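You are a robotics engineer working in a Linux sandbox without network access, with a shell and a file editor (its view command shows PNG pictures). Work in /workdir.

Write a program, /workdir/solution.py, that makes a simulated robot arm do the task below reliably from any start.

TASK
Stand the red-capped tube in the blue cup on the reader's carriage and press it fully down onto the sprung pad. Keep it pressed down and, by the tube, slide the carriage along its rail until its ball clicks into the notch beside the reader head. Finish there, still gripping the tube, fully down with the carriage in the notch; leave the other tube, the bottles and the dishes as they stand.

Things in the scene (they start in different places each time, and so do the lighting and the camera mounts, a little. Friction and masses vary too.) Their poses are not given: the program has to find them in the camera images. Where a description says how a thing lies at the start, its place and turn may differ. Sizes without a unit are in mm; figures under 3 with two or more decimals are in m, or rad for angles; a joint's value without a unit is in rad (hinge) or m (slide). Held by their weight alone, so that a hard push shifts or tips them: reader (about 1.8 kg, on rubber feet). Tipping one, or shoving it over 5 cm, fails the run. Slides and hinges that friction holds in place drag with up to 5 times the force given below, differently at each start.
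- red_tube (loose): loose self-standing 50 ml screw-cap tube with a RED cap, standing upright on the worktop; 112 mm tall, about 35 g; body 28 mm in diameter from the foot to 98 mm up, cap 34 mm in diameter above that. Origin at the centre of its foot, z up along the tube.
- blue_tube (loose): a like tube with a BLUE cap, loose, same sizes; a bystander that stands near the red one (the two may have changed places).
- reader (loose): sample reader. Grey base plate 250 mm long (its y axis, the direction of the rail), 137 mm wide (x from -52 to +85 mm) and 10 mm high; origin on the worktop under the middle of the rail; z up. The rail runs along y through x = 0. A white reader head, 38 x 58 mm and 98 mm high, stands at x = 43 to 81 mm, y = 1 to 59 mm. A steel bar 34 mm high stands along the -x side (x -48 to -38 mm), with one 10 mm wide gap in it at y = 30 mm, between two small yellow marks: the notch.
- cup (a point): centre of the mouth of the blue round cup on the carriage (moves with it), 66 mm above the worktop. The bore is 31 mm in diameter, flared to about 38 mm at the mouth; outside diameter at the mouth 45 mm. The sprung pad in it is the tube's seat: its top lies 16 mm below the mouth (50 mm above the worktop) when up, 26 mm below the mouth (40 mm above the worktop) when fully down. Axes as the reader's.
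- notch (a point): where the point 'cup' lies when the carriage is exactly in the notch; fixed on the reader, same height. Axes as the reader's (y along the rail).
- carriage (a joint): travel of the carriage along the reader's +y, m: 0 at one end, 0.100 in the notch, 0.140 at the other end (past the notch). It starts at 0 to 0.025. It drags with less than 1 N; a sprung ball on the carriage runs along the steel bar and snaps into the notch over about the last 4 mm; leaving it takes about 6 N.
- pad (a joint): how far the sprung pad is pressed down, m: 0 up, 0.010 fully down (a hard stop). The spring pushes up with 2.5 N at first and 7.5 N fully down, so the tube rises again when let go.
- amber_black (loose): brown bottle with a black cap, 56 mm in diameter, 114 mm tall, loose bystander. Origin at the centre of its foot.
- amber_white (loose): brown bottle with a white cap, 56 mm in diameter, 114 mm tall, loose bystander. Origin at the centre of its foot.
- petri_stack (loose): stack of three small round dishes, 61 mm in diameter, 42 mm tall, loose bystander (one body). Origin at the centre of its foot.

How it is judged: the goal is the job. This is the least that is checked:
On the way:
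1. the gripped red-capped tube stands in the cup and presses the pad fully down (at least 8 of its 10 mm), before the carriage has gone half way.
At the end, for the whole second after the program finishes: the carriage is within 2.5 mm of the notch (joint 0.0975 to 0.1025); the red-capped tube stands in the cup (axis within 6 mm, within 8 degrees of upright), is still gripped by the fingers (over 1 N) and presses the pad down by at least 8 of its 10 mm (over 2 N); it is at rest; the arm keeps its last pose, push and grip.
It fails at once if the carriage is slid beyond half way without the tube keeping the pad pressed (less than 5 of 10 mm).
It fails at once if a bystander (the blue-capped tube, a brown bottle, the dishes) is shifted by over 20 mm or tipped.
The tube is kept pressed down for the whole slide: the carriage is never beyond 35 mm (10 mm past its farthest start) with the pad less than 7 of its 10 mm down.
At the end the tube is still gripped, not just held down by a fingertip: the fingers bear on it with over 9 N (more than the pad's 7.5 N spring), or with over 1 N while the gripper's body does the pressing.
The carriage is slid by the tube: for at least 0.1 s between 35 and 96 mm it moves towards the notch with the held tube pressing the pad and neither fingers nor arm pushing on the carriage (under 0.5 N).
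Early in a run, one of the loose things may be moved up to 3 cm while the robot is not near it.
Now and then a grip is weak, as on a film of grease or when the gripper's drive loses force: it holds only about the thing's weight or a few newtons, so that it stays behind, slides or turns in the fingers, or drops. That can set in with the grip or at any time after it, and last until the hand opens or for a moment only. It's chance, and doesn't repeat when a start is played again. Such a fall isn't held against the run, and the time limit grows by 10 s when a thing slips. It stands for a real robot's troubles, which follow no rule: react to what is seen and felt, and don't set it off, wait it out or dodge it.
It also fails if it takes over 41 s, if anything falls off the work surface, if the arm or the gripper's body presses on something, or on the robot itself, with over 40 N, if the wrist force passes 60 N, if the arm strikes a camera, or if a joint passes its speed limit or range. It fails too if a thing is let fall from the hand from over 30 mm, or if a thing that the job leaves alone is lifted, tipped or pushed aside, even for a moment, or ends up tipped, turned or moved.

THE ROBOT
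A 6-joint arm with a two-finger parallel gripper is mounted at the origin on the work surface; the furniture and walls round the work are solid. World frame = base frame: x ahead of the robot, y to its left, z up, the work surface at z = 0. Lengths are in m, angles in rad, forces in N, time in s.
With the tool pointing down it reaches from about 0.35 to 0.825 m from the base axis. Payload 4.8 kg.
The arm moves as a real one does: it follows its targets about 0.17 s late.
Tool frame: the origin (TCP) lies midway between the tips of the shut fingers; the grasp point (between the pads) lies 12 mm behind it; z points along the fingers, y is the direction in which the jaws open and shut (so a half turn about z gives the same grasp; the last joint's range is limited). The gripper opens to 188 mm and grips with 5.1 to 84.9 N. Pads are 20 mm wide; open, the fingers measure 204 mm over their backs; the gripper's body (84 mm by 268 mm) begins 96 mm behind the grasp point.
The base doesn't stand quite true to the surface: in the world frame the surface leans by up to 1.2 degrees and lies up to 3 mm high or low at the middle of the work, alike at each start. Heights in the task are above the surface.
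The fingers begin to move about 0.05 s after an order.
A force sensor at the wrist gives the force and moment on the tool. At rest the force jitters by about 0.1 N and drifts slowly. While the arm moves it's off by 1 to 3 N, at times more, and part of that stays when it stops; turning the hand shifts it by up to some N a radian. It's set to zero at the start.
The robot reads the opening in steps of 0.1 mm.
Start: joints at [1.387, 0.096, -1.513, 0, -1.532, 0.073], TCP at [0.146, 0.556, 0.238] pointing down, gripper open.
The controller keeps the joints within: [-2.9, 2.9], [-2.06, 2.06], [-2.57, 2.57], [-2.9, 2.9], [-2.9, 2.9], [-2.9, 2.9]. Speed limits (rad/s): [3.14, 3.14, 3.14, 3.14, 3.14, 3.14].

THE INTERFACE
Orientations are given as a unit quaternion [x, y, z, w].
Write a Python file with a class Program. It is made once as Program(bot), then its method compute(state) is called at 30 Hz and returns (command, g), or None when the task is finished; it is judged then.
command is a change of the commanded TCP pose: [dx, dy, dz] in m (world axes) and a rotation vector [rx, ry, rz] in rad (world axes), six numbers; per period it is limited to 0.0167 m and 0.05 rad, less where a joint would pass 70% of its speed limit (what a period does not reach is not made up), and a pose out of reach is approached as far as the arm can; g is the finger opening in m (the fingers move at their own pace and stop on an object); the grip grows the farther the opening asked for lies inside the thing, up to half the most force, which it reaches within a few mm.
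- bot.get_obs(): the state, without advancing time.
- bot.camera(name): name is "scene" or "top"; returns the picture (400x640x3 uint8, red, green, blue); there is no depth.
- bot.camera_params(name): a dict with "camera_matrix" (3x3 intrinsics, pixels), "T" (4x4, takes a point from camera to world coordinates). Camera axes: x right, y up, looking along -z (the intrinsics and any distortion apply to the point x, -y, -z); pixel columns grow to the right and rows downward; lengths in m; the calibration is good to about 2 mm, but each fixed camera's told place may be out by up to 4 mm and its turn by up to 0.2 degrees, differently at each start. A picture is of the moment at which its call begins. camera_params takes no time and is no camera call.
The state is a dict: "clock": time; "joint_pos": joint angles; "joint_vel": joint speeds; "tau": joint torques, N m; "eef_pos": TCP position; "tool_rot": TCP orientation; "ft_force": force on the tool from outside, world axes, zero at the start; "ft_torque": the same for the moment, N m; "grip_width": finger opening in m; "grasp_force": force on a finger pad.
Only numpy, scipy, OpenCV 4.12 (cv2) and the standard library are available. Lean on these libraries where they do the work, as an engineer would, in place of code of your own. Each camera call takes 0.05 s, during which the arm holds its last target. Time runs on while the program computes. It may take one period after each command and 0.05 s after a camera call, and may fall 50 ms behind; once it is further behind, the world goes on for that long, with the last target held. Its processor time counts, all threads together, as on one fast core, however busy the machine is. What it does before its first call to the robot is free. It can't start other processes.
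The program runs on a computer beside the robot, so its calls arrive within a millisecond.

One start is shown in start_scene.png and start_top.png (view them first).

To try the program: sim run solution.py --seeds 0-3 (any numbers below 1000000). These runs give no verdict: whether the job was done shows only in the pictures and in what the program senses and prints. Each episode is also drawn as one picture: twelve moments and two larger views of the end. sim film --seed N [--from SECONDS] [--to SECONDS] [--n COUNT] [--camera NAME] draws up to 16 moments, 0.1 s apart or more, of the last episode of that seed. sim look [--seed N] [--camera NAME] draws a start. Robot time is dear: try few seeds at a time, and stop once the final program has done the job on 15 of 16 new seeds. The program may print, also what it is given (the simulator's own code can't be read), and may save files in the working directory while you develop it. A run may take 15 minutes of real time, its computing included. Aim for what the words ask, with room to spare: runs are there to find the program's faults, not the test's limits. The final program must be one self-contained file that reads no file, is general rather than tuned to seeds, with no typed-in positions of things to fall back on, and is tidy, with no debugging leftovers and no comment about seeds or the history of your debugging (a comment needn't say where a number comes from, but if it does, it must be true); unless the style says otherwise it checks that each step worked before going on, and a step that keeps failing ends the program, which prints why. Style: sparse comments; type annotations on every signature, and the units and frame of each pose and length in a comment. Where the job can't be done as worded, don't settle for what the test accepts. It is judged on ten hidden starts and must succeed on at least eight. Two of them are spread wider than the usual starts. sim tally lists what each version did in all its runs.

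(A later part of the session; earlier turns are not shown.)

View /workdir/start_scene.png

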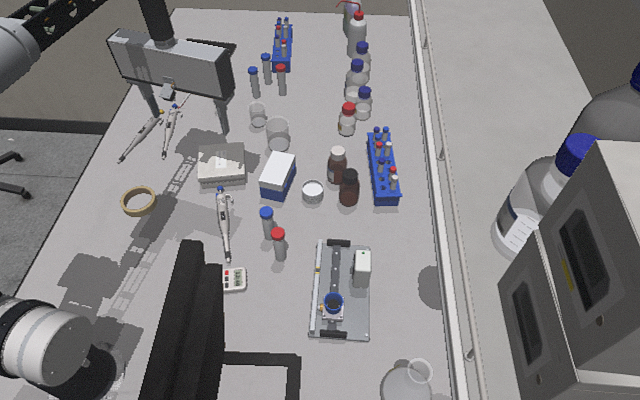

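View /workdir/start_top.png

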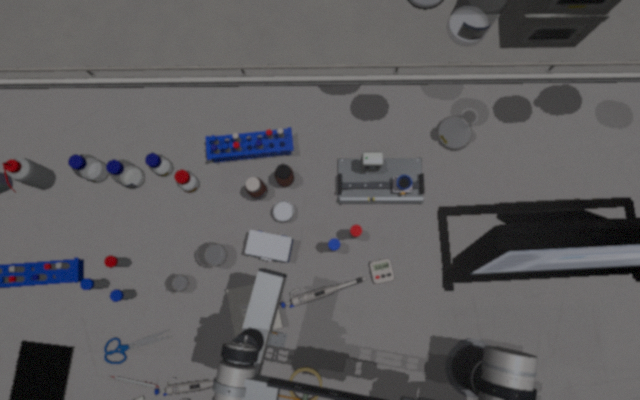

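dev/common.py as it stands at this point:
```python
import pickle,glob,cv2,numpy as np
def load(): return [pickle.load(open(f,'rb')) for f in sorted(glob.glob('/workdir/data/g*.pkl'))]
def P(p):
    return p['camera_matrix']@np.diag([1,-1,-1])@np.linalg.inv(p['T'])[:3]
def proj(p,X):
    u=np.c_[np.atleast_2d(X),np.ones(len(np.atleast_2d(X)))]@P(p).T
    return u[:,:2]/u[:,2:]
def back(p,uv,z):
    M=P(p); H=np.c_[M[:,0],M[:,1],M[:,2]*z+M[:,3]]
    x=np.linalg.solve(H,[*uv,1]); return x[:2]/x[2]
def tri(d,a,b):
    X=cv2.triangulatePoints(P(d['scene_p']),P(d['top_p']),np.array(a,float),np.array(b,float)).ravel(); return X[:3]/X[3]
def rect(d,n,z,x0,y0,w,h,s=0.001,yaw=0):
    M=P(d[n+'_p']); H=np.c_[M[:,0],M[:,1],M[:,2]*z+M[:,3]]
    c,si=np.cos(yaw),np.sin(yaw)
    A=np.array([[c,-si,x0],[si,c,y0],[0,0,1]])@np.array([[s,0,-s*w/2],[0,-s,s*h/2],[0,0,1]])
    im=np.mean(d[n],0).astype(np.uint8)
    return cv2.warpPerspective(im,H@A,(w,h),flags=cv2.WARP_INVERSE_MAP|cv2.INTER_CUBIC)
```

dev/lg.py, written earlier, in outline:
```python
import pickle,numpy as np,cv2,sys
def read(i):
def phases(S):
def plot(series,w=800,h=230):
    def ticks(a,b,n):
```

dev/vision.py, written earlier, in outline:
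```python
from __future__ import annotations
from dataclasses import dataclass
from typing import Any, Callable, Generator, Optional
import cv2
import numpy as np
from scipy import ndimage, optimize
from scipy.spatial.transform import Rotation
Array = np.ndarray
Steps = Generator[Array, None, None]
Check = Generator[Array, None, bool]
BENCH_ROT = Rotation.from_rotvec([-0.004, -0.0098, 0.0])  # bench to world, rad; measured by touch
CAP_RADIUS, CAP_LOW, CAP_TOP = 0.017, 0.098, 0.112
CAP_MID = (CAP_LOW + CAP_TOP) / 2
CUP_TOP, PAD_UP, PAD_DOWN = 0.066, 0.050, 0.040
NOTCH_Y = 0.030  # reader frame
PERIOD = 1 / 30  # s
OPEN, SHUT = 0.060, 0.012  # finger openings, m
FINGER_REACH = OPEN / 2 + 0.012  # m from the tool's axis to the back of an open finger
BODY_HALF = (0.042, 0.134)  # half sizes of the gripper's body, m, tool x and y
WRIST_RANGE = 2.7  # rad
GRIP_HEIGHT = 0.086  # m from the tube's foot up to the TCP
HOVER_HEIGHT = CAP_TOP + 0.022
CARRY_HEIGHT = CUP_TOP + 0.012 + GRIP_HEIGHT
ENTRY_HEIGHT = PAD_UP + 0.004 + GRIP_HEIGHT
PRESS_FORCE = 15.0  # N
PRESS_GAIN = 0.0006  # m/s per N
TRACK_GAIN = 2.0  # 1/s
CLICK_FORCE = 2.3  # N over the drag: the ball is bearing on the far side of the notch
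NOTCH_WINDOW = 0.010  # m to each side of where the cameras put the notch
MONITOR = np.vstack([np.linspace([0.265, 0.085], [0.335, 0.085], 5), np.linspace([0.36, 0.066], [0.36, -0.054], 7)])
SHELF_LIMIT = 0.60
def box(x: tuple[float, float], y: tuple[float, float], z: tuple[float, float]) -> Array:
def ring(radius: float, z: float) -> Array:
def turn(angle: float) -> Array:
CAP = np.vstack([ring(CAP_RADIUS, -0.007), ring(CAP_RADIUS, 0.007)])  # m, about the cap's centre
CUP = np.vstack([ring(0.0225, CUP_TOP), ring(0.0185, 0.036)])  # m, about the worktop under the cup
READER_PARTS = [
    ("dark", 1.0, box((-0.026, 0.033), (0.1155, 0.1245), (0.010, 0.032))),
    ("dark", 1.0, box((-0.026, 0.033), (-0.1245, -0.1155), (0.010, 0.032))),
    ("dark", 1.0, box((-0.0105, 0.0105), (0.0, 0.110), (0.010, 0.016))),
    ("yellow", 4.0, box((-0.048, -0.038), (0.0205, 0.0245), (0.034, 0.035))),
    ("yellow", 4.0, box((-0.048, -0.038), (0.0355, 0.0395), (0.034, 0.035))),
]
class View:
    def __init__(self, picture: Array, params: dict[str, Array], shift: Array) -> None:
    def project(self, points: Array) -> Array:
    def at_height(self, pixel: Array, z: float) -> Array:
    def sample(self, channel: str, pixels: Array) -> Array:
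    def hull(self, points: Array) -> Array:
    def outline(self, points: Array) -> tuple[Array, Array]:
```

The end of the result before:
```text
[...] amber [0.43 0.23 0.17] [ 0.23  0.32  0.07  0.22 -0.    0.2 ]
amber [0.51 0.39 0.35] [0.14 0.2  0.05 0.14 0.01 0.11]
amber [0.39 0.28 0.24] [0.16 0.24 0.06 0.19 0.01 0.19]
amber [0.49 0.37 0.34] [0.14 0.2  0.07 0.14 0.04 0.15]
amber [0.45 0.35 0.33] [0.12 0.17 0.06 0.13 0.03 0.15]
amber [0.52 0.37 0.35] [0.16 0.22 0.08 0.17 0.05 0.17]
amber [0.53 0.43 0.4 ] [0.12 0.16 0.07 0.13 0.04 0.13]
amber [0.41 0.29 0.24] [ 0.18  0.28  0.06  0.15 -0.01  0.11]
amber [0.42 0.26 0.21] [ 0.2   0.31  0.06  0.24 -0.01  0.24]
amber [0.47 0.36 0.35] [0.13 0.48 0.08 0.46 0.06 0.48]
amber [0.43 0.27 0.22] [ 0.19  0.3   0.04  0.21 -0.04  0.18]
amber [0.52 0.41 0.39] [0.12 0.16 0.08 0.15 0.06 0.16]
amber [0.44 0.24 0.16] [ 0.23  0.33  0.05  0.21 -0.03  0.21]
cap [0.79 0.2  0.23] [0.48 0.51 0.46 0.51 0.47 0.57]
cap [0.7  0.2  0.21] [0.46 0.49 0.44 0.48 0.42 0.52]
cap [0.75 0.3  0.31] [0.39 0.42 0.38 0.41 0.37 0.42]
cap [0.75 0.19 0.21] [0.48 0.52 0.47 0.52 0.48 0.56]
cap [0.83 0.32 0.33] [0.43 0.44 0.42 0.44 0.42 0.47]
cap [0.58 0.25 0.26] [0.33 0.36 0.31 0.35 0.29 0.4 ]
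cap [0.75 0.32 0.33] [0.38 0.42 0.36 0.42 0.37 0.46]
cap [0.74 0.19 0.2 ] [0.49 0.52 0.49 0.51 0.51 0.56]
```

```bash
cd /workdir; cat > dev/a9.py <<'E'
from common import load,cv2,np,proj,P as PM
from lg import read
from vision import *
from scipy.ndimage import map_coordinates as mc
np.set_printoptions(precision=4,suppress=True)
D=load()
# brightness profile across the shelf edge, in each camera, on the plane z=0.42
for n in ('scene','top'):
    xs=np.arange(0.63,0.69,0.0005); prof=[]
    for d in D:
        g=np.mean(d[n],(0,3)); X=np.array([[x,y,0.42] for x in xs for y in np.linspace(.15,.35,20)]); u=proj(d[n+'_p'],X)
        prof.append(mc(g,[u[:,1],u[:,0]],order=1).reshape(len(xs),-1).mean(1))
    gr=np.gradient(np.array(prof),axis=1); e=xs[gr[:,:70].argmin(1)]; print(n,e.mean(),e.std(),D[0][n+'_p']['T'][:3,3])
    if n=='scene': a=(e.mean(),np.mean([d[n+'_p']['T'][[0,2],3] for d in D],0))
    else: b=(e.mean(),np.mean([d[n+'_p']['T'][[0,2],3] for d in D],0))
k=[(e-c[0])/(c[1]-.42) for e,c in(a,b)]; dz=(b[0]-a[0])/(k[1]-k[0]); print('edge',a[0]-k[0]*dz,.42+dz)
for i in '00bce 7d4ca 0853b 43d3f 72e44 b2408 76c81 a18d3 3cad7 43bf1'.split():
    Pp=[p for p in read(i)[1] if p[0]=='scene']; out=[]
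    for n,im,par,s in Pp:
        r=find_reader(View(im,par,np.zeros(3))); out.append('None' if r is None else '(%.1f %.1f) %.1f %.1f q%.2f'%(*r.cup[:2]*1e3,np.degrees(r.yaw),r.travel*1e3,r.quality))
    print(i,' | '.join([out[0],out[1],out[-1]]))
n,im,par,s=[p for p in read('43d3f')[1] if p[0]=='scene'][-1]; M=Rotation.from_quat(s['tool_rot']).as_matrix(); k=5
im=cv2.resize(im,None,fx=k,fy=k,interpolation=cv2.INTER_CUBIC)
for z in (-.12,-.225): cv2.polylines(im,[np.round((proj(par,s['eef_pos']+np.array([[.024,.134,z],[-.024,.134,z],[-.024,-.134,z],[.024,-.134,z]])@M.T)+.5)*k-.5).astype(np.int32)],True,(0,255,0),1)
cv2.imwrite('pics/z1.png',im[700:1500,1100:2500,::-1]); print(s['eef_pos'])
E
python3 dev/a9.py
```

View /workdir/pics/z1.png

```text
scene 0.6594687499999967 0.0023012819117828294 [ 0.5047 -0.2507  0.9411]
top 0.6596562499999967 0.0028761886129908413 [0.2368 0.4702 1.3688]
edge 0.6591295687044116 0.4211634020067768
00bce (525.0 188.4) -14.2 80.2 q0.42 | (525.0 188.4) -14.2 80.1 q0.42 | (525.0 188.0) -14.4 80.5 q0.33
7d4ca (454.0 295.6) 37.9 92.7 q0.44 | (453.9 295.5) 37.5 92.4 q0.28 | (453.8 295.6) 37.5 92.2 q0.38
0853b (523.2 206.9) -14.3 85.1 q0.44 | (532.7 233.5) -14.1 85.9 q0.41 | (532.5 233.9) -14.2 85.6 q0.40
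43d3f (558.5 154.2) 13.2 97.6 q0.44 | (558.6 154.2) 13.2 97.7 q0.42 | (558.5 154.0) 13.2 97.9 q0.34
72e44 (522.3 278.7) -9.6 85.2 q0.43 | (522.3 278.7) -9.5 84.7 q0.31 | (522.3 278.6) -9.7 85.1 q0.35
b2408 (532.1 251.7) -0.1 98.7 q0.43 | None | (532.2 251.7) -0.2 98.8 q0.23
76c81 (465.1 330.9) 0.5 75.5 q0.39 | (465.2 330.8) 0.5 75.6 q0.39 | (465.1 330.9) 0.2 75.3 q0.24
a18d3 (477.0 196.5) -13.7 92.5 q0.45 | (499.7 204.5) -13.5 92.5 q0.45 | (499.6 204.5) -13.6 92.4 q0.34
3cad7 (565.4 210.0) 7.2 78.0 q0.41 | (565.4 210.0) 7.1 78.0 q0.37 | (565.4 210.0) 7.4 78.2 q0.36
43bf1 (478.6 199.8) 14.0 82.3 q0.44 | (478.5 199.8) 14.0 82.2 q0.44 | (478.7 199.9) 14.0 82.1 q0.36
[0.5506 0.1871 0.1692]
```

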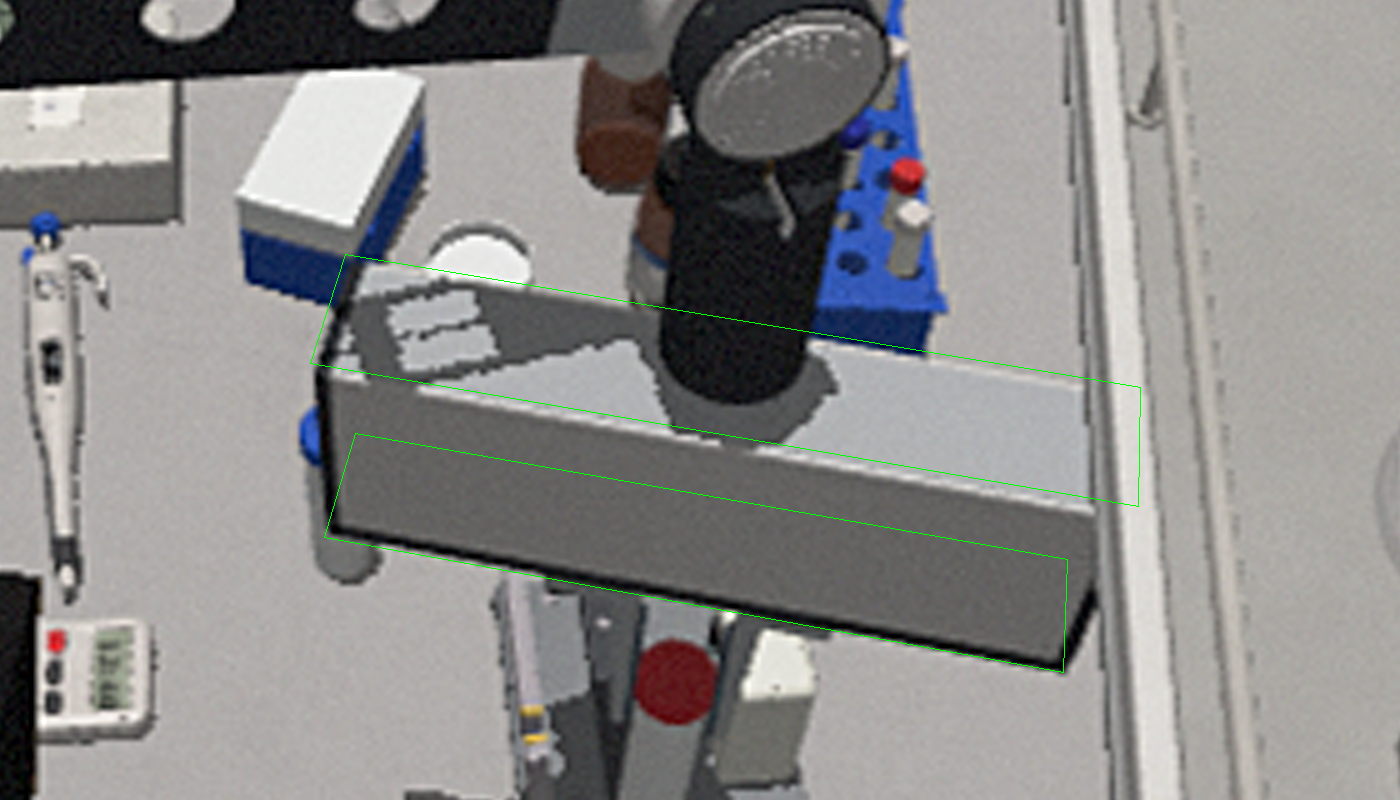

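Create /workdir/solution.py:
```python
"""Stand the red-capped tube in the reader's cup, press it down and slide the carriage into the notch.

Lengths are in m, angles in rad, forces in N and times in s. Places and heights are in the bench frame
unless said otherwise: the robot's base frame, tilted so that the worktop is z = 0.
A pose is [x, y, z] of the TCP, the heading of the tool's x axis about z, and the tool's tilt from
pointing down as a rotation vector about x and y.
"""
from __future__ import annotations

from dataclasses import dataclass
from functools import partial
from typing import Any, Callable, Generator, Optional

import cv2
import numpy as np
from scipy import ndimage, optimize
from scipy.spatial.transform import Rotation

Array = np.ndarray
Steps = Generator[Array, None, None]
Check = Generator[Array, None, bool]

PERIOD = 1 / 30  # s
LAG = 5  # periods by which the arm trails its targets
BENCH_TO_WORLD = Rotation.from_rotvec([-0.004, -0.0098, 0.0])  # rad; the worktop's lean, measured by touch

# Fixed furniture to keep clear of (m, bench): the near corner of the monitor, and the TCP's x limit at the shelf.
MONITOR = np.vstack([np.linspace([0.265, 0.085], [0.335, 0.085], 5), np.linspace([0.36, 0.066], [0.36, -0.054], 7)])
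SHELF_LIMIT = 0.60

CAP_RADIUS, CAP_MID, CAP_TOP = 0.017, 0.105, 0.112  # m; heights above the tube's foot
CUP_TOP, PAD_UP, PAD_DOWN = 0.066, 0.050, 0.040  # m above the worktop
NOTCH_Y = 0.030  # m, reader frame

OPEN, SHUT = 0.060, 0.012  # finger openings, m
FINGER_REACH = OPEN / 2 + 0.012  # m from the tool's axis to the back of an open finger
BODY_HALF = (0.042, 0.134)  # half sizes of the gripper's body, m, tool x and y
WRIST_RANGE = 2.7  # rad to each side
GRIP_HEIGHT = 0.086  # m from the tube's foot up to the TCP

# TCP heights (m, bench); at all of them the gripper's body passes under the shelf.
HOVER_HEIGHT = CAP_TOP + 0.022
CARRY_HEIGHT = CUP_TOP + 0.012 + GRIP_HEIGHT
ENTRY_HEIGHT = PAD_UP + 0.004 + GRIP_HEIGHT
CLEAR_HEIGHT = PAD_UP + CAP_TOP + 0.012

PRESS_FORCE = 16.0  # N, about twice the pad's spring
PRESS_GAIN = 0.0006  # m/s per N
TRACK_GAIN = 2.0  # 1/s
CLICK_FORCE = 1.8  # N over the drag, with the ball on the far side of the notch
NOTCH_WINDOW = 0.011  # m along the rail to each side of where the cameras put the notch


class Failure(Exception):
    """The job cannot be finished."""


class Lost(Exception):
    """The tube is not where it was believed to be."""


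def box(x: tuple[float, float], y: tuple[float, float], z: tuple[float, float]) -> Array:
    """Corners of a box from its three ranges (m, in the frame of the ranges)."""
    return np.array([[a, b, c] for a in x for b in y for c in z])


def ring(radius: float, z: float) -> Array:
    """Points on a level circle about the z axis (m, in a part's own frame)."""
    angle = np.linspace(0, 2 * np.pi, 24, endpoint=False)
    return np.c_[radius * np.cos(angle), radius * np.sin(angle), np.full(24, z)]


def turn(angle: float) -> Array:
    return Rotation.from_euler("z", angle).as_matrix()


def nearest(points: list[Array], place: Array, within: float) -> Optional[Array]:
    """The point nearest to `place` in plan, if it is `within` that distance (m, bench)."""
    distances = [np.linalg.norm((point - place)[:2]) for point in points]
    return points[np.argmin(distances)] if points and min(distances) < within else None


def maximise(score: Callable[[Array], float], start: Array, step: float | Array) -> Array:
    def loss(steps: Array) -> float:
        return -score(start + steps * step)

    simplex = np.vstack([np.zeros(len(start)), np.eye(len(start))])
    options = {"initial_simplex": simplex, "xatol": 0.03, "fatol": np.inf}
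    return start + step * optimize.minimize(loss, simplex[0], method="Nelder-Mead", options=options).x


CAP = np.vstack([ring(CAP_RADIUS, -0.007), ring(CAP_RADIUS, 0.007)])  # m, from the cap's centre
CUP = np.vstack([ring(0.0225, CUP_TOP), ring(0.0185, 0.036)])  # m, from the worktop under the cup
# The end stops, the rail and the notch's marks: colour, weight, corners (m, reader frame).
READER_PARTS = [
    ("dark", 1.0, box((-0.026, 0.033), (0.1155, 0.1245), (0.010, 0.032))),
    ("dark", 1.0, box((-0.026, 0.033), (-0.1245, -0.1155), (0.010, 0.032))),
    ("dark", 1.0, box((-0.0105, 0.0105), (0.0, 0.110), (0.010, 0.016))),
    ("yellow", 4.0, box((-0.048, -0.038), (0.0205, 0.0245), (0.034, 0.035))),
    ("yellow", 4.0, box((-0.048, -0.038), (0.0355, 0.0395), (0.034, 0.035))),
]


class View:
    """One picture as colour maps, with its projection from the bench frame."""

    def __init__(self, picture: Array, params: dict[str, Array], shift: Array) -> None:
        """`shift` (m, bench) corrects the camera's told place."""
        bench = np.eye(4)
        bench[:3, :3], bench[:3, 3] = BENCH_TO_WORLD.as_matrix(), -shift
        to_camera = np.linalg.solve(params["T"], bench)
        self.matrix = params["camera_matrix"] @ np.diag([1, -1, -1]) @ to_camera[:3]
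        self.eye = np.linalg.inv(to_camera)[:3, 3]  # m, bench
        # Grey surfaces fill most of the picture, so its median serves as the white balance.
        grey = np.median(picture[::8, ::8].reshape(-1, 3), axis=0).astype(np.float32)
        r, g, b = cv2.split(picture.astype(np.float32) / grey)
        light = np.maximum(np.maximum(r, g), b)
        warm = (r - np.maximum(g, b)) / (light + 0.3)
        brown = cv2.blur(g - b, (3, 3)).clip(0) / (light + 0.3)
        self.maps = {"warm": warm, "red": (warm - 2 * brown).clip(0), "blue": (b - np.maximum(r, g)) / (light + 0.3),
                     "yellow": np.minimum(r, g) - b, "dark": 1 - light}

    def project(self, points: Array) -> Array:
        """Pixels of points (m, bench)."""
        image = points @ self.matrix[:, :3].T + self.matrix[:, 3]
        return image[..., :2] / image[..., 2:]

    def at_height(self, pixel: Array, z: float) -> Array:
        """The point seen at a pixel that lies at height z (m, bench)."""
        ray = np.linalg.solve(self.matrix[:, :3], [*pixel, 1.0])
        return self.eye + ray * (z - self.eye[2]) / ray[2]

    def sample(self, colour: str, pixels: Array) -> Array:
        return ndimage.map_coordinates(self.maps[colour], [pixels[..., 1], pixels[..., 0]], order=1)

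    def hull(self, points: Array) -> Array:
        """Those of the points (m, bench) that outline the whole in the picture, in order."""
        return points[cv2.convexHull(self.project(points).astype(np.float32), returnPoints=False).ravel()]

    def outline(self, points: Array) -> tuple[Array, Array]:
        """Points (m, bench) about a pixel apart on a convex part's outline, and the outward normals (pixels)."""
        corners = self.hull(points)
        along, normals = [], []
        for a, b in zip(corners, np.roll(corners, -1, axis=0)):
            edge = self.project(b) - self.project(a)
            length = np.linalg.norm(edge)
            count = max(1, round(length))
            along.append(a + np.outer((np.arange(count) + 0.5) / count, b - a))
            normals.append(np.tile([edge[1] / length, -edge[0] / length], (count, 1)))
        return np.vstack(along), np.vstack(normals)

    def contrast(self, colour: str, points: Array, normals: Array, reach: float) -> Array:
        """Colour inside minus outside an outline (m, bench), sampled `reach` pixels to each side."""
        pixels = self.project(points)
        return self.sample(colour, pixels - reach * normals) - self.sample(colour, pixels + reach * normals)

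    def blobs(self, colour: str, level: float, shape: Array, z: float) -> list[tuple[Array, float]]:
        """Each patch of a colour as the place of `shape` at height z (m, bench), and its share of that area."""
        mask = (cv2.blur(self.maps[colour], (2, 2)) > level).astype(np.uint8)
        found = []
        for contour in cv2.findContours(mask, cv2.RETR_EXTERNAL, cv2.CHAIN_APPROX_NONE)[0]:
            hull = cv2.convexHull(contour)
            moments = cv2.moments(hull)
            if 25 < moments["m00"] < 900:
                middle = np.array([moments["m10"], moments["m01"]]) / moments["m00"] - 0.5
                place = np.r_[self.at_height(middle, z + shape[:, 2].mean())[:2], z]
                whole = cv2.contourArea(self.project(self.hull(shape + place)).astype(np.float32))
                found.append((place, (moments["m00"] + cv2.arcLength(hull, True) / 2) / whole))
        return found

    def refine(self, colour: str, shape: Array, place: Array) -> tuple[Array, float]:
        """Slide `shape` level from `place` (m, bench) onto the colour's edge; also the share of its outline seen."""
        points, normals = self.outline(shape + place)

        def match(shift: Array, reach: float) -> float:
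            return self.contrast(colour, points + [*shift, 0], normals, reach).sum()

        shift = np.zeros(2)  # m, bench
        for reach in (2.0, 1.0):
            shift = maximise(partial(match, reach=reach), shift, 0.002)
        seen = self.contrast(colour, points + [*shift, 0], normals, 1.5) > 0.12
        return place + [*shift, 0], float(seen.mean())


@dataclass
class Reader:
    cup: Array  # m, bench: the worktop under the cup
    yaw: float  # rad, bench
    travel: float  # m along the rail from the cup to the notch
    quality: float

    @property
    def rail(self) -> Array:
        return turn(self.yaw)[:, 1]

    @property
    def across(self) -> Array:
        return turn(self.yaw)[:, 0]

    def locate(self, x: float, y: float) -> Array:
        """A place on the worktop in the reader's frame (m), in the bench frame (m)."""
        return self.cup + x * self.across + (y + self.travel - NOTCH_Y) * self.rail


def find_caps(view: View, colour: str, z: float = CAP_MID, visible: float = 0.85) -> list[Array]:
    """Centres (m, bench) of the tube caps of a colour that show at least the share `visible`, taken at height z."""
    fits = [view.refine(colour, CAP, place) for place, share in view.blobs(colour, 0.19, CAP, z)
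            if 0.8 * visible < share < 1.6]
    return [place for place, seen in fits if seen > visible]


def find_bottles(view: View) -> list[Array]:
    """Feet (m, bench) of the brown bottles, which show from above as reddish rings wider than a cap."""
    mask = (cv2.GaussianBlur(view.maps["warm"], (0, 0), 1) > 0.06).astype(np.uint8)
    bottles = []
    for contour in cv2.findContours(mask, cv2.RETR_EXTERNAL, cv2.CHAIN_APPROX_NONE)[0]:
        (u, v), radius = cv2.minEnclosingCircle(contour)
        middle, rim = (view.at_height(np.array([u + side, v]), 0.05) for side in (0, radius))
        if np.linalg.norm(rim - middle) > 0.02 and view.sample("red", np.array([[u, v]]))[0] < 0.25:
            bottles.append(middle * [1, 1, 0])
    return bottles


def find_reader(view: View) -> Optional[Reader]:
    """Take each blue ring with a dark middle for the cup, and keep the one that the reader fits best."""
    best = Reader(np.zeros(3), 0.0, 0.0, 0.15)
    for place, share in view.blobs("blue", 0.12, CUP, 0.0):
        pad = view.project(place + [0, 0, PAD_UP])[None]
        if share < 0.6 or view.sample("dark", pad)[0] < 0.4 or view.sample("blue", pad)[0] > 0.15:
            continue
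        cup, seen = view.refine("blue", CUP, place)
        if seen > 0.6 and (reader := fit_reader(view, cup)).quality > best.quality:
            best = reader
    return best if best.travel else None


def fit_reader(view: View, cup: Array) -> Reader:
    """Turn and slide the reader's fixed parts about the cup (m, bench): first by colour, then onto their edges."""
    yaws, travels = (grid.ravel() for grid in np.meshgrid(np.radians(np.arange(-180, 180, 1.5)),
                                                          np.arange(0.067, 0.107, 0.002)))
    axes = Rotation.from_euler("z", yaws[:, None]).as_matrix()
    origins = cup + axes[:, :, 1] * (travels - NOTCH_Y)[:, None]  # m, bench
    score = np.zeros(len(yaws))
    for colour, weight, corners in READER_PARTS:
        inner = (corners + corners.mean(axis=0)) / 2  # m, reader frame
        score += weight * view.sample(colour, view.project(origins[:, None] + inner @ axes.swapaxes(1, 2))).mean(axis=1)
    best = score.argmax()

    edges = []
    for colour, weight, corners in READER_PARTS:
        points, normals = view.outline(origins[best] + corners @ axes[best].T)
        edges.append((colour, weight, (points - origins[best]) @ axes[best], normals))

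    def match(fit: Array, reach: float) -> float:
        rotation, shift = turn(fit[0]), np.array([fit[2], fit[1] - NOTCH_Y, 0])
        return sum(weight * view.contrast(colour, cup + (points + shift) @ rotation.T, normals, reach).clip(-0.1, 0.6).sum()
                   for colour, weight, points, normals in edges)

    fit = np.array([yaws[best], travels[best], 0.0])  # yaw (rad), travel and sideways shift (m, reader frame)
    for reach in (2.0, 1.0):
        fit = maximise(partial(match, reach=reach), fit, np.array([0.015, 0.002, 0.002]))
    return Reader(cup, fit[0], fit[1], match(fit, 1.5) / sum(weight * len(points) for _, weight, points, _ in edges))


def pose_at(place: Array, z: float, heading: float) -> Array:
    """Pose with the tool upright over `place` and the TCP at height z (m, bench)."""
    return np.array([place[0], place[1], z, heading, 0.0, 0.0])


def rotation_of(pose: Array) -> Rotation:
    return Rotation.from_rotvec([pose[4], pose[5], 0]) * Rotation.from_euler("xz", [np.pi, pose[3]])


def monitor_gap(poses: Array) -> Array:
    """Level distance (m) from the gripper's body to the monitor, for each pose (bench)."""
    x, y = np.moveaxis(MONITOR - poses[..., None, :2], -1, 0)
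    c, s = np.cos(poses[..., None, 3]), np.sin(poses[..., None, 3])
    across, along = np.abs(c * x + s * y) - BODY_HALF[0], np.abs(c * y - s * x) - BODY_HALF[1]
    return (np.hypot(across.clip(0), along.clip(0)) + np.maximum(across, along).clip(None, 0)).min(axis=-1)


def gaps_to(points: Array, things: Array) -> Array:
    """Level distance from each point to each of the things, which are rows of x, y and radius (m, bench)."""
    return np.linalg.norm(points[..., None, :2] - things[:, :2], axis=-1) - things[:, 2]


def pick_heading(place: Array, wanted: float, things: Optional[Array] = None) -> float:
    """The heading nearest to `wanted` with room for the hand at `place`, and for open fingers among `things` (m, bench)."""
    middle = np.arctan2(place[1], place[0]) + 0.1  # rad, about the heading with the last joint centred
    headings = wanted + np.radians(np.arange(-180, 180, 3))
    headings = headings[np.abs(headings - middle) < WRIST_RANGE]
    poses = np.array([pose_at(place, 0, heading) for heading in headings])
    cost = np.abs(headings - wanted) + 300 * (0.015 - monitor_gap(poses)).clip(0)
    if things is not None:
        backs = np.array([[x, y, 0] for x in (-0.011, 0, 0.011) for y in (-FINGER_REACH, FINGER_REACH)])  # m, tool
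        fingers = place + backs @ Rotation.from_euler("z", -headings[:, None]).as_matrix()
        cost += 150 * (0.018 - gaps_to(fingers, things).min(axis=(1, 2))).clip(0)
    return float(headings[cost.argmin()])


def plan_route(start: Array, goal: Array, things: Optional[Array] = None) -> list[Array]:
    """Poses (bench) from start to goal, with a detour where the hand nears the monitor or a held tube nears `things`."""
    sides = np.arange(-0.18, 0.19, 0.03)  # m, bench
    offsets = [[x, y, 0, part * (goal[3] - start[3]), 0, 0] for x in sides for y in sides for part in (-0.5, 0, 0.5)]
    vias = (start + goal) / 2 + np.array([np.zeros(6), *offsets])
    share = np.linspace(0, 1, 12)[:, None]
    paths = np.concatenate([end + share * (vias[:, None] - end) for end in (start, goal)], axis=1)
    ends = np.array([start, goal])
    # Each margin (m) is relaxed to what the route's own ends allow.
    intrusion = (min(0.025, monitor_gap(ends).min() - 0.002) - monitor_gap(paths)).clip(0).max(axis=1)
    intrusion += (paths[..., 0] - max(SHELF_LIMIT, start[0], goal[0])).clip(0).max(axis=1)
    if things is not None:
        margins = np.minimum(0.055, gaps_to(ends, things).min(axis=0) - 0.003)
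        intrusion += (margins - gaps_to(paths, things)).clip(0).max(axis=(1, 2))
    cost = 30 * intrusion + np.linalg.norm(vias[:, None, :2] - ends[:, :2], axis=-1).sum(axis=1)
    cost[1:] += 0.05
    best = cost.argmin()
    return [vias[best], goal] if best else [goal]


class Arm:
    """Motions, as generators that yield one command per period."""

    def __init__(self, state: dict[str, Any]) -> None:
        self.goal = np.zeros(6)  # pose (bench) at which the unloaded arm would come to rest
        self.bias = np.zeros(3)  # N, bench
        self.opening = OPEN  # m
        self.holding = False
        self.sense(state)
        self.goal = self.pose.copy()

    def sense(self, state: dict[str, Any]) -> None:
        self.state = state
        to_bench = BENCH_TO_WORLD.inv()
        rotation = to_bench * Rotation.from_quat(state["tool_rot"])
        self.axis = rotation.apply([0, 0, 1])  # along the fingers, bench
        tilt = Rotation.align_vectors([self.axis], [[0, 0, -1]])[0]
        side = (tilt.inv() * rotation).apply([1, 0, 0])
        heading = np.unwrap([self.goal[3], np.arctan2(side[1], side[0])])[1]
        self.pose = np.r_[to_bench.apply(state["eef_pos"]), heading, tilt.as_rotvec()[:2]]  # bench
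        self.force = to_bench.apply(state["ft_force"]) - self.bias  # N, bench

    @property
    def foot(self) -> Array:
        """Where the foot of a properly gripped tube is (m, bench)."""
        return self.pose[:3] + GRIP_HEIGHT * self.axis

    @property
    def firm(self) -> bool:
        """Whether the pads sit squarely on the cap, which they squeeze by about 2 mm, at full force."""
        return 0.0295 < self.state["grip_width"] < 0.037 and self.state["grasp_force"] > 25

    def step(self, goal: Array) -> Steps:
        """Command a nearby pose (bench)."""
        spin = (rotation_of(goal) * rotation_of(self.goal).inv()).as_rotvec()
        command = BENCH_TO_WORLD.apply([goal[:3] - self.goal[:3], spin]).ravel()
        self.goal = goal.copy()
        yield command
        if self.holding and self.state["grip_width"] < 0.022:
            raise Lost("the tube left the fingers")

    def wait(self, seconds: float) -> Steps:
        for _ in range(round(seconds / PERIOD)):
            yield from self.step(self.goal)

    def rest(self) -> Steps:
        yield from self.wait(0.2)
        for _ in range(20):
            if np.abs(self.state["joint_vel"]).max() < 0.015:
                break
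            yield from self.step(self.goal)

    def settle(self) -> Steps:
        """Come to rest in free space and count from the measured pose, so that the next move takes out the sag."""
        yield from self.rest()
        self.goal = self.pose.copy()

    def tare(self) -> Steps:
        mean = np.zeros(3)
        for _ in range(3):
            yield from self.step(self.goal)
            mean += self.force / 3
        self.bias += mean
        self.force -= mean

    def move(self, target: Array, speed: float = 0.35, limit: float = np.inf) -> Check:
        """Go to a pose (bench) at up to `speed` (m/s); stop and return False at an upward force over `limit`."""
        start, change = self.goal, target - self.goal
        cruise = max(np.linalg.norm(change[:3]) / speed, np.linalg.norm(change[3:]) / 1.35)  # s
        ramp = min(0.35, 0.1 + cruise)  # s
        rates = np.convolve(np.ones(int(cruise / PERIOD) + 1), np.hanning(round(ramp / PERIOD) + 2)[1:-1])
        for share in np.cumsum(rates) / rates.sum():
            yield from self.step(start + share * change)
            if self.force[2] > limit:
                return False
        return True

    def place(self, target: Array) -> Steps:
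        """Go to a nearby pose (bench) in free space, and once more if it is missed by over 2 mm."""
        for _ in range(2):
            yield from self.move(target, 0.15)
            yield from self.settle()
            if np.linalg.norm((self.pose - target)[:3]) < 0.002:
                return

    def rise(self, z: float) -> Steps:
        """Bring the TCP straight up to height z (m, bench)."""
        yield from self.move(np.r_[self.goal[:2], z, self.goal[3:]], 0.2)

    def lower(self, z: float, speed: float) -> Check:
        """Bring the TCP down to height z (m, bench) at `speed` (m/s); False if something stops it on the way."""
        yield from self.tare()
        free = yield from self.move(np.r_[self.goal[:2], z, self.goal[3:]], speed, 4.0)
        yield from self.rest()
        return free and self.force[2] < 4.0

    def creep(self, speed: float) -> Steps:
        """One period of moving straight up at `speed` (m/s)."""
        yield from self.step(self.goal + [0, 0, speed * PERIOD, 0, 0, 0])

    def unload(self) -> Steps:
        """Stop pressing, so that nothing springs when the fingers open."""
        for _ in range(40):
            if self.force[2] < 2.0:
                break
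            yield from self.creep(0.02)
        yield from self.rest()

    def close(self) -> Steps:
        self.opening = SHUT
        yield from self.wait(0.4)
        self.holding = True
        yield from self.step(self.goal)

    def release(self) -> Steps:
        """Open slowly at first, since the squeezed pads would flick the tube."""
        self.holding = False
        for opening in np.linspace(0.029, 0.039, 12):  # m
            self.opening = opening
            yield from self.step(self.goal)
        self.opening = OPEN
        yield from self.wait(0.25)

    def push(self, velocity: Array) -> Steps:
        """One period of pressing the held tube down and upright, its foot driven at `velocity` (m/s, bench)."""
        sink = np.clip(PRESS_GAIN * (PRESS_FORCE - self.force[2]), -0.01, 0.01)  # m/s
        # The wrist gives under side loads; it is righted about the foot, which leaves the push as it is.
        righting = -TRACK_GAIN * self.pose[4:]  # rad/s, bench
        swing = np.cross([*righting, 0], [0, 0, GRIP_HEIGHT])  # m/s, bench
        yield from self.step(self.goal + PERIOD * np.r_[velocity + swing - [0, 0, sink], 0, righting])


class Program:
    reader: Reader
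    eye: Array  # m, bench: the scene camera
    cap: Array  # m, bench: the red cap, where the tube last stood
    blue: Optional[Array]  # m, bench: the blue cap
    bottles: list[Array]  # m, bench
    notch: Array  # m, bench: the worktop under the held tube when the carriage is in the notch

    def __init__(self, bot: Any) -> None:
        self.bot = bot
        self.arm = Arm(bot.get_obs())
        self.lookout = self.arm.pose.copy()  # pose (bench) that leaves both cameras a free view
        self.shifts = {"scene": np.zeros(3), "top": np.zeros(3)}  # m, bench: corrections of the cameras' places
        self.steps = self.run()

    def compute(self, state: dict[str, Any]) -> Optional[tuple[Array, float]]:
        self.arm.sense(state)
        try:
            return next(self.steps), self.arm.opening
        except StopIteration:
            self.note("done, the carriage is in the notch with the pad pressed")
        except Failure as reason:
            self.note(f"giving up, {reason}")
        return None

    def note(self, text: str) -> None:
        print(f"{self.arm.state['clock']:.1f} s: {text}")

    def run(self) -> Steps:
        self.survey()
        in_cup = False
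        for _ in range(5):
            try:
                if in_cup or ((yield from self.pick()) and (yield from self.insert())):
                    yield from self.seat_and_slide()
                    return
            except Lost as reason:
                self.note(str(reason))
                in_cup = yield from self.find_again()
        raise Failure("the tube could not be brought into the cup")

    def look(self, camera: str) -> View:
        return View(self.bot.camera(camera), self.bot.camera_params(camera), self.shifts[camera])

    def survey(self) -> None:
        """Find everything with both cameras, and correct each camera's place to their mean."""
        for _ in range(4):
            scene, top = self.look("scene"), self.look("top")
            reader = find_reader(scene) or find_reader(top)
            if reader is None:
                continue
            caps = [nearest(find_caps(view, "red", visible=0.7), reader.cup, 0.4) for view in (scene, top)]
            if any(cap is None for cap in caps) or np.linalg.norm(caps[0] - caps[1]) > 0.02:
                continue
            self.reader, self.eye, self.cap = reader, scene.eye, (caps[0] + caps[1]) / 2
            self.shifts = {"scene": self.cap - caps[0], "top": self.cap - caps[1]}
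            self.blue = nearest(find_caps(top, "blue"), self.cap, 0.4)
            self.bottles = find_bottles(top)
            return
        raise Failure("the cameras do not show the reader and the red-capped tube")

    def update(self, view: View) -> bool:
        """Follow the blue-capped tube and the reader, should they have been moved; True if the reader is seen."""
        if self.blue is not None and (blue := nearest(find_caps(view, "blue"), self.blue, 0.045)) is not None:
            self.blue = blue
        reader = find_reader(view)
        if reader is None or np.linalg.norm(reader.cup - self.reader.cup) > 0.06:
            return False
        self.reader = reader
        return True

    def tall_things(self) -> Array:
        """What a finger or the carried tube could strike: rows of x, y and radius (m, bench)."""
        things = [[*self.reader.locate(0.062, y)[:2], 0.027] for y in (0.02, 0.04)]
        things += [[*bottle[:2], 0.033] for bottle in self.bottles]
        if self.blue is not None:
            things.append([*self.blue[:2], CAP_RADIUS])
        return np.array(things)

    def viewing_pose(self, place: Array, z: float) -> Array:
        """Pose over `place` at height z (m, bench) in which the scene camera sees between the fingers."""
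        towards = self.eye - place
        return pose_at(place, z, pick_heading(place, np.arctan2(towards[1], towards[0])))

    def sliding_heading(self) -> float:
        """With the jaws along the rail, the carriage's drag cannot pivot the tube between the pads."""
        return pick_heading(self.reader.cup, self.reader.yaw)

    def travel_to(self, goal: Array) -> Steps:
        """Go to a pose (bench) round whatever is in the way."""
        for pose in plan_route(self.arm.goal, goal, self.tall_things() if self.arm.holding else None):
            yield from self.arm.move(pose)
        yield from self.arm.settle()

    def sight_tube(self) -> Steps:
        """Hover just over the cap until a fresh picture confirms where it is."""
        for _ in range(3):
            yield from self.travel_to(self.viewing_pose(self.cap, HOVER_HEIGHT))
            view = self.look("scene")
            self.update(view)
            cap = nearest(find_caps(view, "red", visible=0.55), self.cap, 0.06)
            if cap is not None:
                moved, self.cap = np.linalg.norm(cap - self.cap), cap
                if moved < 0.004:
                    return
        raise Lost("the red cap is not under the hand")

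    def pick(self) -> Check:
        """Grip the standing tube by its cap and lift it."""
        arm = self.arm
        yield from self.sight_tube()
        over = pose_at(self.cap, HOVER_HEIGHT, pick_heading(self.cap, arm.goal[3], self.tall_things()))
        if abs(over[3] - arm.goal[3]) > 0.1:
            yield from self.travel_to(over)
        yield from arm.place(over)
        if not (yield from arm.lower(GRIP_HEIGHT, 0.06)):
            self.note("a finger met something on the way down")
        elif (yield from self.grip_standing()):
            yield from arm.rise(CARRY_HEIGHT)
            if arm.firm:
                return True
            self.note("the grip weakened in the lift")
            yield from arm.rest()
            yield from arm.lower(GRIP_HEIGHT, 0.05)
        yield from self.let_stand()
        return False

    def grip_standing(self) -> Check:
        """Close on the cap, and check against the worktop that the grip bears a push like the pad's."""
        arm = self.arm
        yield from arm.close()
        height = arm.pose[2]  # m, bench
        while arm.firm and arm.force[2] < 6 and arm.goal[2] > height - 0.008:
            yield from arm.creep(-0.012)
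        yield from arm.wait(0.2)
        if arm.firm and arm.force[2] > 6 and arm.pose[2] > height - 0.003:
            return True
        self.note("the grip on the cap is weak")
        return False

    def let_stand(self) -> Steps:
        yield from self.arm.unload()
        yield from self.arm.release()
        yield from self.arm.rise(max(HOVER_HEIGHT, self.arm.goal[2]))

    def insert(self) -> Check:
        """Lower the held tube into the cup; failing that, stand it back where it came from."""
        arm = self.arm
        grip_heading = arm.goal[3]
        if (yield from self.line_up()):
            if (yield from arm.lower(ENTRY_HEIGHT, 0.04)):
                return True
            if arm.foot[2] < CUP_TOP - 0.005:
                self.note("the tube has slid down in the fingers")
                yield from self.regrip()
                return True
            self.note("the tube did not enter the cup")
            yield from arm.rise(CLEAR_HEIGHT)
        yield from self.travel_to(pose_at(self.cap, CLEAR_HEIGHT, grip_heading))
        yield from arm.lower(GRIP_HEIGHT - 0.002, 0.05)
        yield from self.let_stand()
        return False

    def line_up(self) -> Check:
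        """Bring the tube over the cup, going by one picture of both so that the camera's errors cancel."""
        arm = self.arm
        for beyond in (0.035, 0.060):  # m along the rail
            yield from self.travel_to(self.viewing_pose(self.reader.cup + beyond * self.reader.rail, CARRY_HEIGHT))
            view = self.look("scene")
            if self.update(view):
                break
        else:
            raise Failure("the cup is not to be seen")
        expected = arm.foot - CAP_MID * arm.axis  # m, bench
        cap = nearest(find_caps(view, "red", expected[2], 0.5), expected, 0.03)
        # A cap that has slid down appears nearer to the camera.
        towards = (self.eye - expected)[:2] / np.linalg.norm((self.eye - expected)[:2])
        if cap is None or (cap - expected)[:2] @ towards > 0.007:
            self.note("the cap has shifted in the fingers")
            return False
        over = pose_at(self.reader.cup - (cap - expected), CARRY_HEIGHT, arm.goal[3])
        turned = pose_at(over, CARRY_HEIGHT, self.sliding_heading())
        if monitor_gap(np.linspace(over, turned, 30)).min() < 0.01:
            over = turned
            yield from self.travel_to(over)
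        yield from arm.place(over)
        return True

    def find_again(self) -> Check:
        """Draw back and look for the tube with both cameras; True if it stood in the cup and is gripped again."""
        arm = self.arm
        yield from arm.release()
        yield from arm.rise(CLEAR_HEIGHT)
        yield from self.travel_to(pose_at(self.lookout, CLEAR_HEIGHT, pick_heading(self.lookout, arm.goal[3])))
        for _ in range(3):
            views = [self.look(camera) for camera in self.shifts]
            for support in (0.0, PAD_UP):  # m, bench: the height of what the tube stands on
                caps = [nearest(find_caps(view, "red", support + CAP_MID), self.reader.cup, 0.4) for view in views]
                if any(cap is None for cap in caps) or np.linalg.norm(caps[0] - caps[1]) > 0.012:
                    continue
                if not support:
                    self.cap = (caps[0] + caps[1]) / 2
                    return False
                over = pose_at((caps[0] + caps[1]) / 2, CLEAR_HEIGHT, self.sliding_heading())
                yield from self.travel_to(over)
                yield from arm.place(over)
                if not (yield from arm.lower(PAD_UP + GRIP_HEIGHT, 0.06)):
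                    raise Failure("the fingers do not get round the tube in the cup")
                yield from arm.close()
                return True
        raise Failure("the tube no longer stands upright on the worktop or in the cup")

    def seat_and_slide(self) -> Steps:
        arm, reader = self.arm, self.reader
        yield from arm.move(np.r_[arm.goal[:3], self.sliding_heading(), arm.goal[4:]])
        yield from arm.rest()
        self.notch = reader.locate(0.0, NOTCH_Y)
        for _ in range(4):
            # The hand keeps to the line on which the cup has centred the tube.
            self.notch += reader.across * ((arm.foot - self.notch) @ reader.across)
            if (yield from self.press()) and (yield from self.slide()):
                return
            yield from self.regrip()
        raise Failure("the grip does not keep the pad pressed")

    def regrip(self) -> Steps:
        """Let the tube stand on the raised pad and take a fresh grip of it."""
        arm = self.arm
        yield from arm.move(pose_at(arm.foot, arm.goal[2], arm.goal[3]), 0.05)
        yield from arm.unload()
        over = pose_at(arm.foot, PAD_UP + GRIP_HEIGHT, arm.goal[3])
        yield from arm.release()
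        yield from arm.settle()
        yield from arm.place(over)
        yield from arm.close()

    def drive(self, speed: float) -> Check:
        """One period of pressing the tube while moving along the rail at `speed` (m/s); True if the pad is down."""
        arm, across = self.arm, self.reader.across
        before = arm.force[2]
        yield from arm.push(speed * self.reader.rail + TRACK_GAIN * across * ((self.notch - arm.foot) @ across))
        return max(before, arm.force[2]) > 6.0

    def ahead(self) -> float:
        """Distance (m) along the rail from the tube to where the cameras put the notch."""
        return (self.notch - self.arm.foot) @ self.reader.rail

    def resistance(self) -> float:
        return -self.arm.force @ self.reader.rail

    def press(self) -> Check:
        """Press the pad down; True once it bears the full force at the height of its stop."""
        arm = self.arm
        if arm.firm:
            yield from arm.tare()
            yield from arm.move(np.r_[arm.goal[:2], PAD_DOWN + GRIP_HEIGHT - 0.002, arm.goal[3:]], 0.025, PRESS_FORCE)
            loaded = 0
            for _ in range(90):
                yield from self.drive(0.0)
                loaded = loaded + 1 if arm.force[2] > PRESS_FORCE - 3 else 0
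                if not arm.firm or arm.foot[2] < PAD_DOWN - 0.004:
                    break
                if loaded >= 5 and arm.foot[2] < PAD_DOWN + 0.004:
                    return True
        self.note("the grip did not bring the pad to its stop")
        return False

    def slide(self) -> Check:
        """Slide the carriage into the notch; False if the grip gives way."""
        for _ in range(3):
            drag = yield from self.approach()
            caught = None if drag is None else (yield from self.feel_for_notch(drag))
            if caught is None:
                self.note("the tube slid up between the fingers")
                return False
            if caught and self.arm.state["grasp_force"] < 12:
                self.note("the grip has weakened")
                return False
            if caught:
                return True
            self.note("the ball did not stay in the notch")
        raise Failure("the notch cannot be felt")

    def approach(self) -> Generator[Array, None, Optional[float]]:
        """Run up to the notch's window; returns the drag (N), or None if the pad comes up."""
        drags = []
        deadline = self.arm.state["clock"] + 8.0
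        backing = self.ahead() < 2 * NOTCH_WINDOW
        while backing or self.ahead() > NOTCH_WINDOW:
            backing = backing and self.ahead() < 2 * NOTCH_WINDOW
            speed = -0.025 if backing else np.clip(2.0 * (self.ahead() - NOTCH_WINDOW), 0.014, 0.05)  # m/s
            if not (yield from self.drive(speed)):
                return None
            drags.append(self.resistance())
            if abs(drags[-1]) > 20 or self.arm.state["clock"] > deadline:
                raise Failure("the carriage is stuck")
        return float(np.median(drags[-12:]))

    def feel_for_notch(self, drag: float) -> Generator[Array, None, Optional[bool]]:
        """Creep on until the carriage stalls under a rising push, then ease off; None if the pad comes up."""
        excess, speeds, places = [0.0], [0.014] * (LAG + 8), []  # N; m/s and m along the rail
        while True:
            speeds.append(np.clip(0.005 * (CLICK_FORCE + 0.7 - excess[-1]), 0.004, 0.013))
            if not (yield from self.drive(speeds[-1])):
                return None
            excess.append(self.resistance() - drag)
            places.append(-self.ahead())
            if places[-1] > NOTCH_WINDOW:
                return False
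            ordered = PERIOD * sum(speeds[-LAG - 6:-LAG])  # m along the rail
            if len(places) > 6 and places[-1] - places[-7] < 0.6 * ordered and np.mean(excess[-3:]) > CLICK_FORCE:
                break
        for _ in range(27):
            if not (yield from self.drive(np.clip(0.004 * (drag - 1.0 - self.resistance()), -0.018, 0.004))):
                return None
        return abs(self.ahead() + places[-1]) < 0.002
```

```bash
cd /workdir; cat > dev/off.py <<'E'
import sys,time; sys.path.insert(0,'/workdir')
from common import load
from lg import read
from solution import *
np.set_printoptions(precision=1,suppress=True)
class Bot:
    def __init__(s,d): s.d=d
    def get_obs(s): return s.d['s']
    def camera(s,n): return s.d[n][0]
    def camera_params(s,n): return s.d[n+'_p']
D=load()
for i,d in enumerate(D):
    p=Program(Bot(d)); t=time.time(); p.survey(); t=time.time()-t
    vp=p.viewing_pose(p.cap,HOVER_HEIGHT); r=plan_route(p.arm.goal,vp); h=pick_heading(p.cap,vp[3],p.tall_things())
    sp=p.viewing_pose(p.reader.cup+.035*p.reader.rail,CARRY_HEIGHT); t1=time.time(); r2=plan_route(pose_at(p.cap,CARRY_HEIGHT,h),sp,p.tall_things()); t1=time.time()-t1
    print(i,'%.2f %.3f'%(t,t1),p.cap[:2]*1e3,p.blue[:2]*1e3,p.reader.cup[:2]*1e3,'view %.0f grip %.0f slide %.0f/%.0f'%(*np.degrees([vp[3],h,p.sliding_heading(),p.reader.yaw]),),[x[:2]*1e3 for x in r[:-1]],[x[:2]*1e3 for x in r2[:-1]],p.shifts['scene']*1e3)
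for i in '00bce 7d4ca 0853b 43d3f 72e44 b2408 76c81 a18d3 3cad7 43bf1'.split():
    S,P=read(i); n,im,par,s=P[-1]; v=View(im,par,np.zeros(3)); a=Arm(s); e=a.foot-CAP_MID*a.axis
    print(i,(nearest(find_caps(v,'red',e[2],.85),e,.03)-e+S[-1]['shifts']['scene'])*1e3, find_reader(v).quality)
# red cap pasted over a bottle
bad=0
for d in D:
    p=Program(Bot(d)); p.survey(); v=p.look('scene'); im=d['scene'][0].copy(); u=v.project(p.cap).round().astype(int)
    m=np.zeros(im.shape[:2],np.uint8); cv2.fillConvexPoly(m,v.project(v.hull(CAP+p.cap)).round().astype(np.int32),1); ys,xs=np.nonzero(m)
    for b in [b for b in p.bottles if b[0]>.2]:
        w=v.project(b+[0,0,.03]).round().astype(int); i2=im.copy(); i2[ys+w[1]-u[1],xs+w[0]-u[0]]=im[ys,xs]; v2=View(i2,d['scene_p'],p.shifts['scene'])
        t=v2.at_height(v.project(p.cap)+w-u,.105); c=nearest(find_caps(v2,'red',visible=.55),t,.03); print('None' if c is None else '%.1f'%(np.linalg.norm(c-t)*1e3),end=' ')
E
python3 dev/off.py
```

```text
New file created successfully at /workdir/solution.py
```

```text
0 0.16 0.016 [384.2 187.4] [359.3 343.8] [525.  188.5] view -74 grip -74 slide -14/-14 [] [] [ 2.4 -2.3  0. ]
1 0.17 0.016 [364.1 244. ] [407.8 188.8] [453.9 295.6] view -71 grip -71 slide 38/38 [] [] [-2.   1.7  0. ]
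2 0.14 0.016 [428.5 279.4] [382.6 341.5] [558.5 154.2] view -80 grip -80 slide 13/13 [] [] [ 0.1 -1.1  0. ]
3 0.15 0.017 [477.7 132. ] [415.8 302.9] [532.1 251.7] view -95 grip -95 slide -0/-0 [] [] [-1.6 -0.   0. ]
4 0.16 0.016 [385.3 180.2] [343.4 355. ] [522.3 278.7] view -74 grip -74 slide -10/-10 [] [] [-0.7  0.7  0. ]
5 0.17 0.018 [466.3 374.1] [385.7 250.2] [523.2 206.9] view -86 grip -86 slide -14/-14 [] [] [ 2.3 -1.8  0. ]
6 0.15 0.017 [353.5 322.6] [371.2 189.5] [465.1 330.9] view -72 grip -72 slide 0/0 [] [] [-0.  -1.8  0. ]
7 0.17 0.018 [302.2 337. ] [370.7 205.9] [477.  196.5] view -71 grip -71 slide -14/-14 [] [] [ 1.4 -0.4  0. ]
8 0.16 0.018 [423.1 342.7] [336.8 327.5] [565.4 210. ] view -83 grip -83 slide 7/7 [] [] [-2.3 -0.5  0. ]
9 0.17 0.018 [447.4 302.8] [374.5 309.1] [549.9 189.2] view -84 grip -60 slide -7/-7 [] [] [-0.3 -1.8  0. ]
10 0.16 0.019 [339.6 354. ] [358.1 259.1] [478.6 199.8] view -73 grip -73 slide 14/14 [] [array([374.9, 353.9])] [ 3.9 -2.   0. ]
11 0.15 0.017 [367.6 314.3] [418.5 279.2] [484.8 188. ] view -76 grip -76 slide -27/-27 [] [array([464.1, 386.7])] [-0.3 -0.7  0. ]
12 0.15 0.018 [416.3 380. ] [371.7 266.2] [458.2 223.5] view -80 grip -80 slide -27/-27 [] [] [-1.   2.1  0. ]
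13 0.15 0.019 [392.1 284.3] [374.7 357.6] [491.1 190.8] view -76 grip -76 slide -9/-9 [] [] [ 1.6 -1.3  0. ]
14 0.15 0.017 [473.2 397.5] [349.1 223.3] [538.3 229.5] view -86 grip -86 slide -11/-11 [] [] [0.4 0.7 0. ]
15 0.14 0.018 [460.6 136.2] [392.3 360.1] [515.1 362.2] view -94 grip -94 slide 9/9 [] [] [-0.   0.8  0. ]
00bce [ 1.  -0.5  0. ] 0.327273
7d4ca [ 0.7 -0.8  0. ] 0.38499442
0853b [ 1.1 -0.9  0. ] 0.40466726
43d3f [1.1 0.  0. ] 0.3428307
72e44 [-3.6 -3.9  0. ] 0.34906682
b2408 [0.4 1.1 0. ] 0.23222575
76c81 [ 2.  -1.2  0. ] 0.23893808
a18d3 [ 0.3 -2.   0. ] 0.34503725
3cad7 [1.9 1.  0. ] 0.36491063
43bf1 [ 2.4 -1.7  0. ] 0.35632682
5.1 3.2 None 3.9 0.2 0.4 0.4 None None None None 5.1 3.1 0.4 0.2 None 0.9 0.9 None 0.3 0.6 1.1 0.7 None 2.9 None 0.5 0.4 0.4 None 0.4 0.4 None 0.7 0.2 None 0.9 0.2 None 0.4 0.5 None 3.0 None None
```

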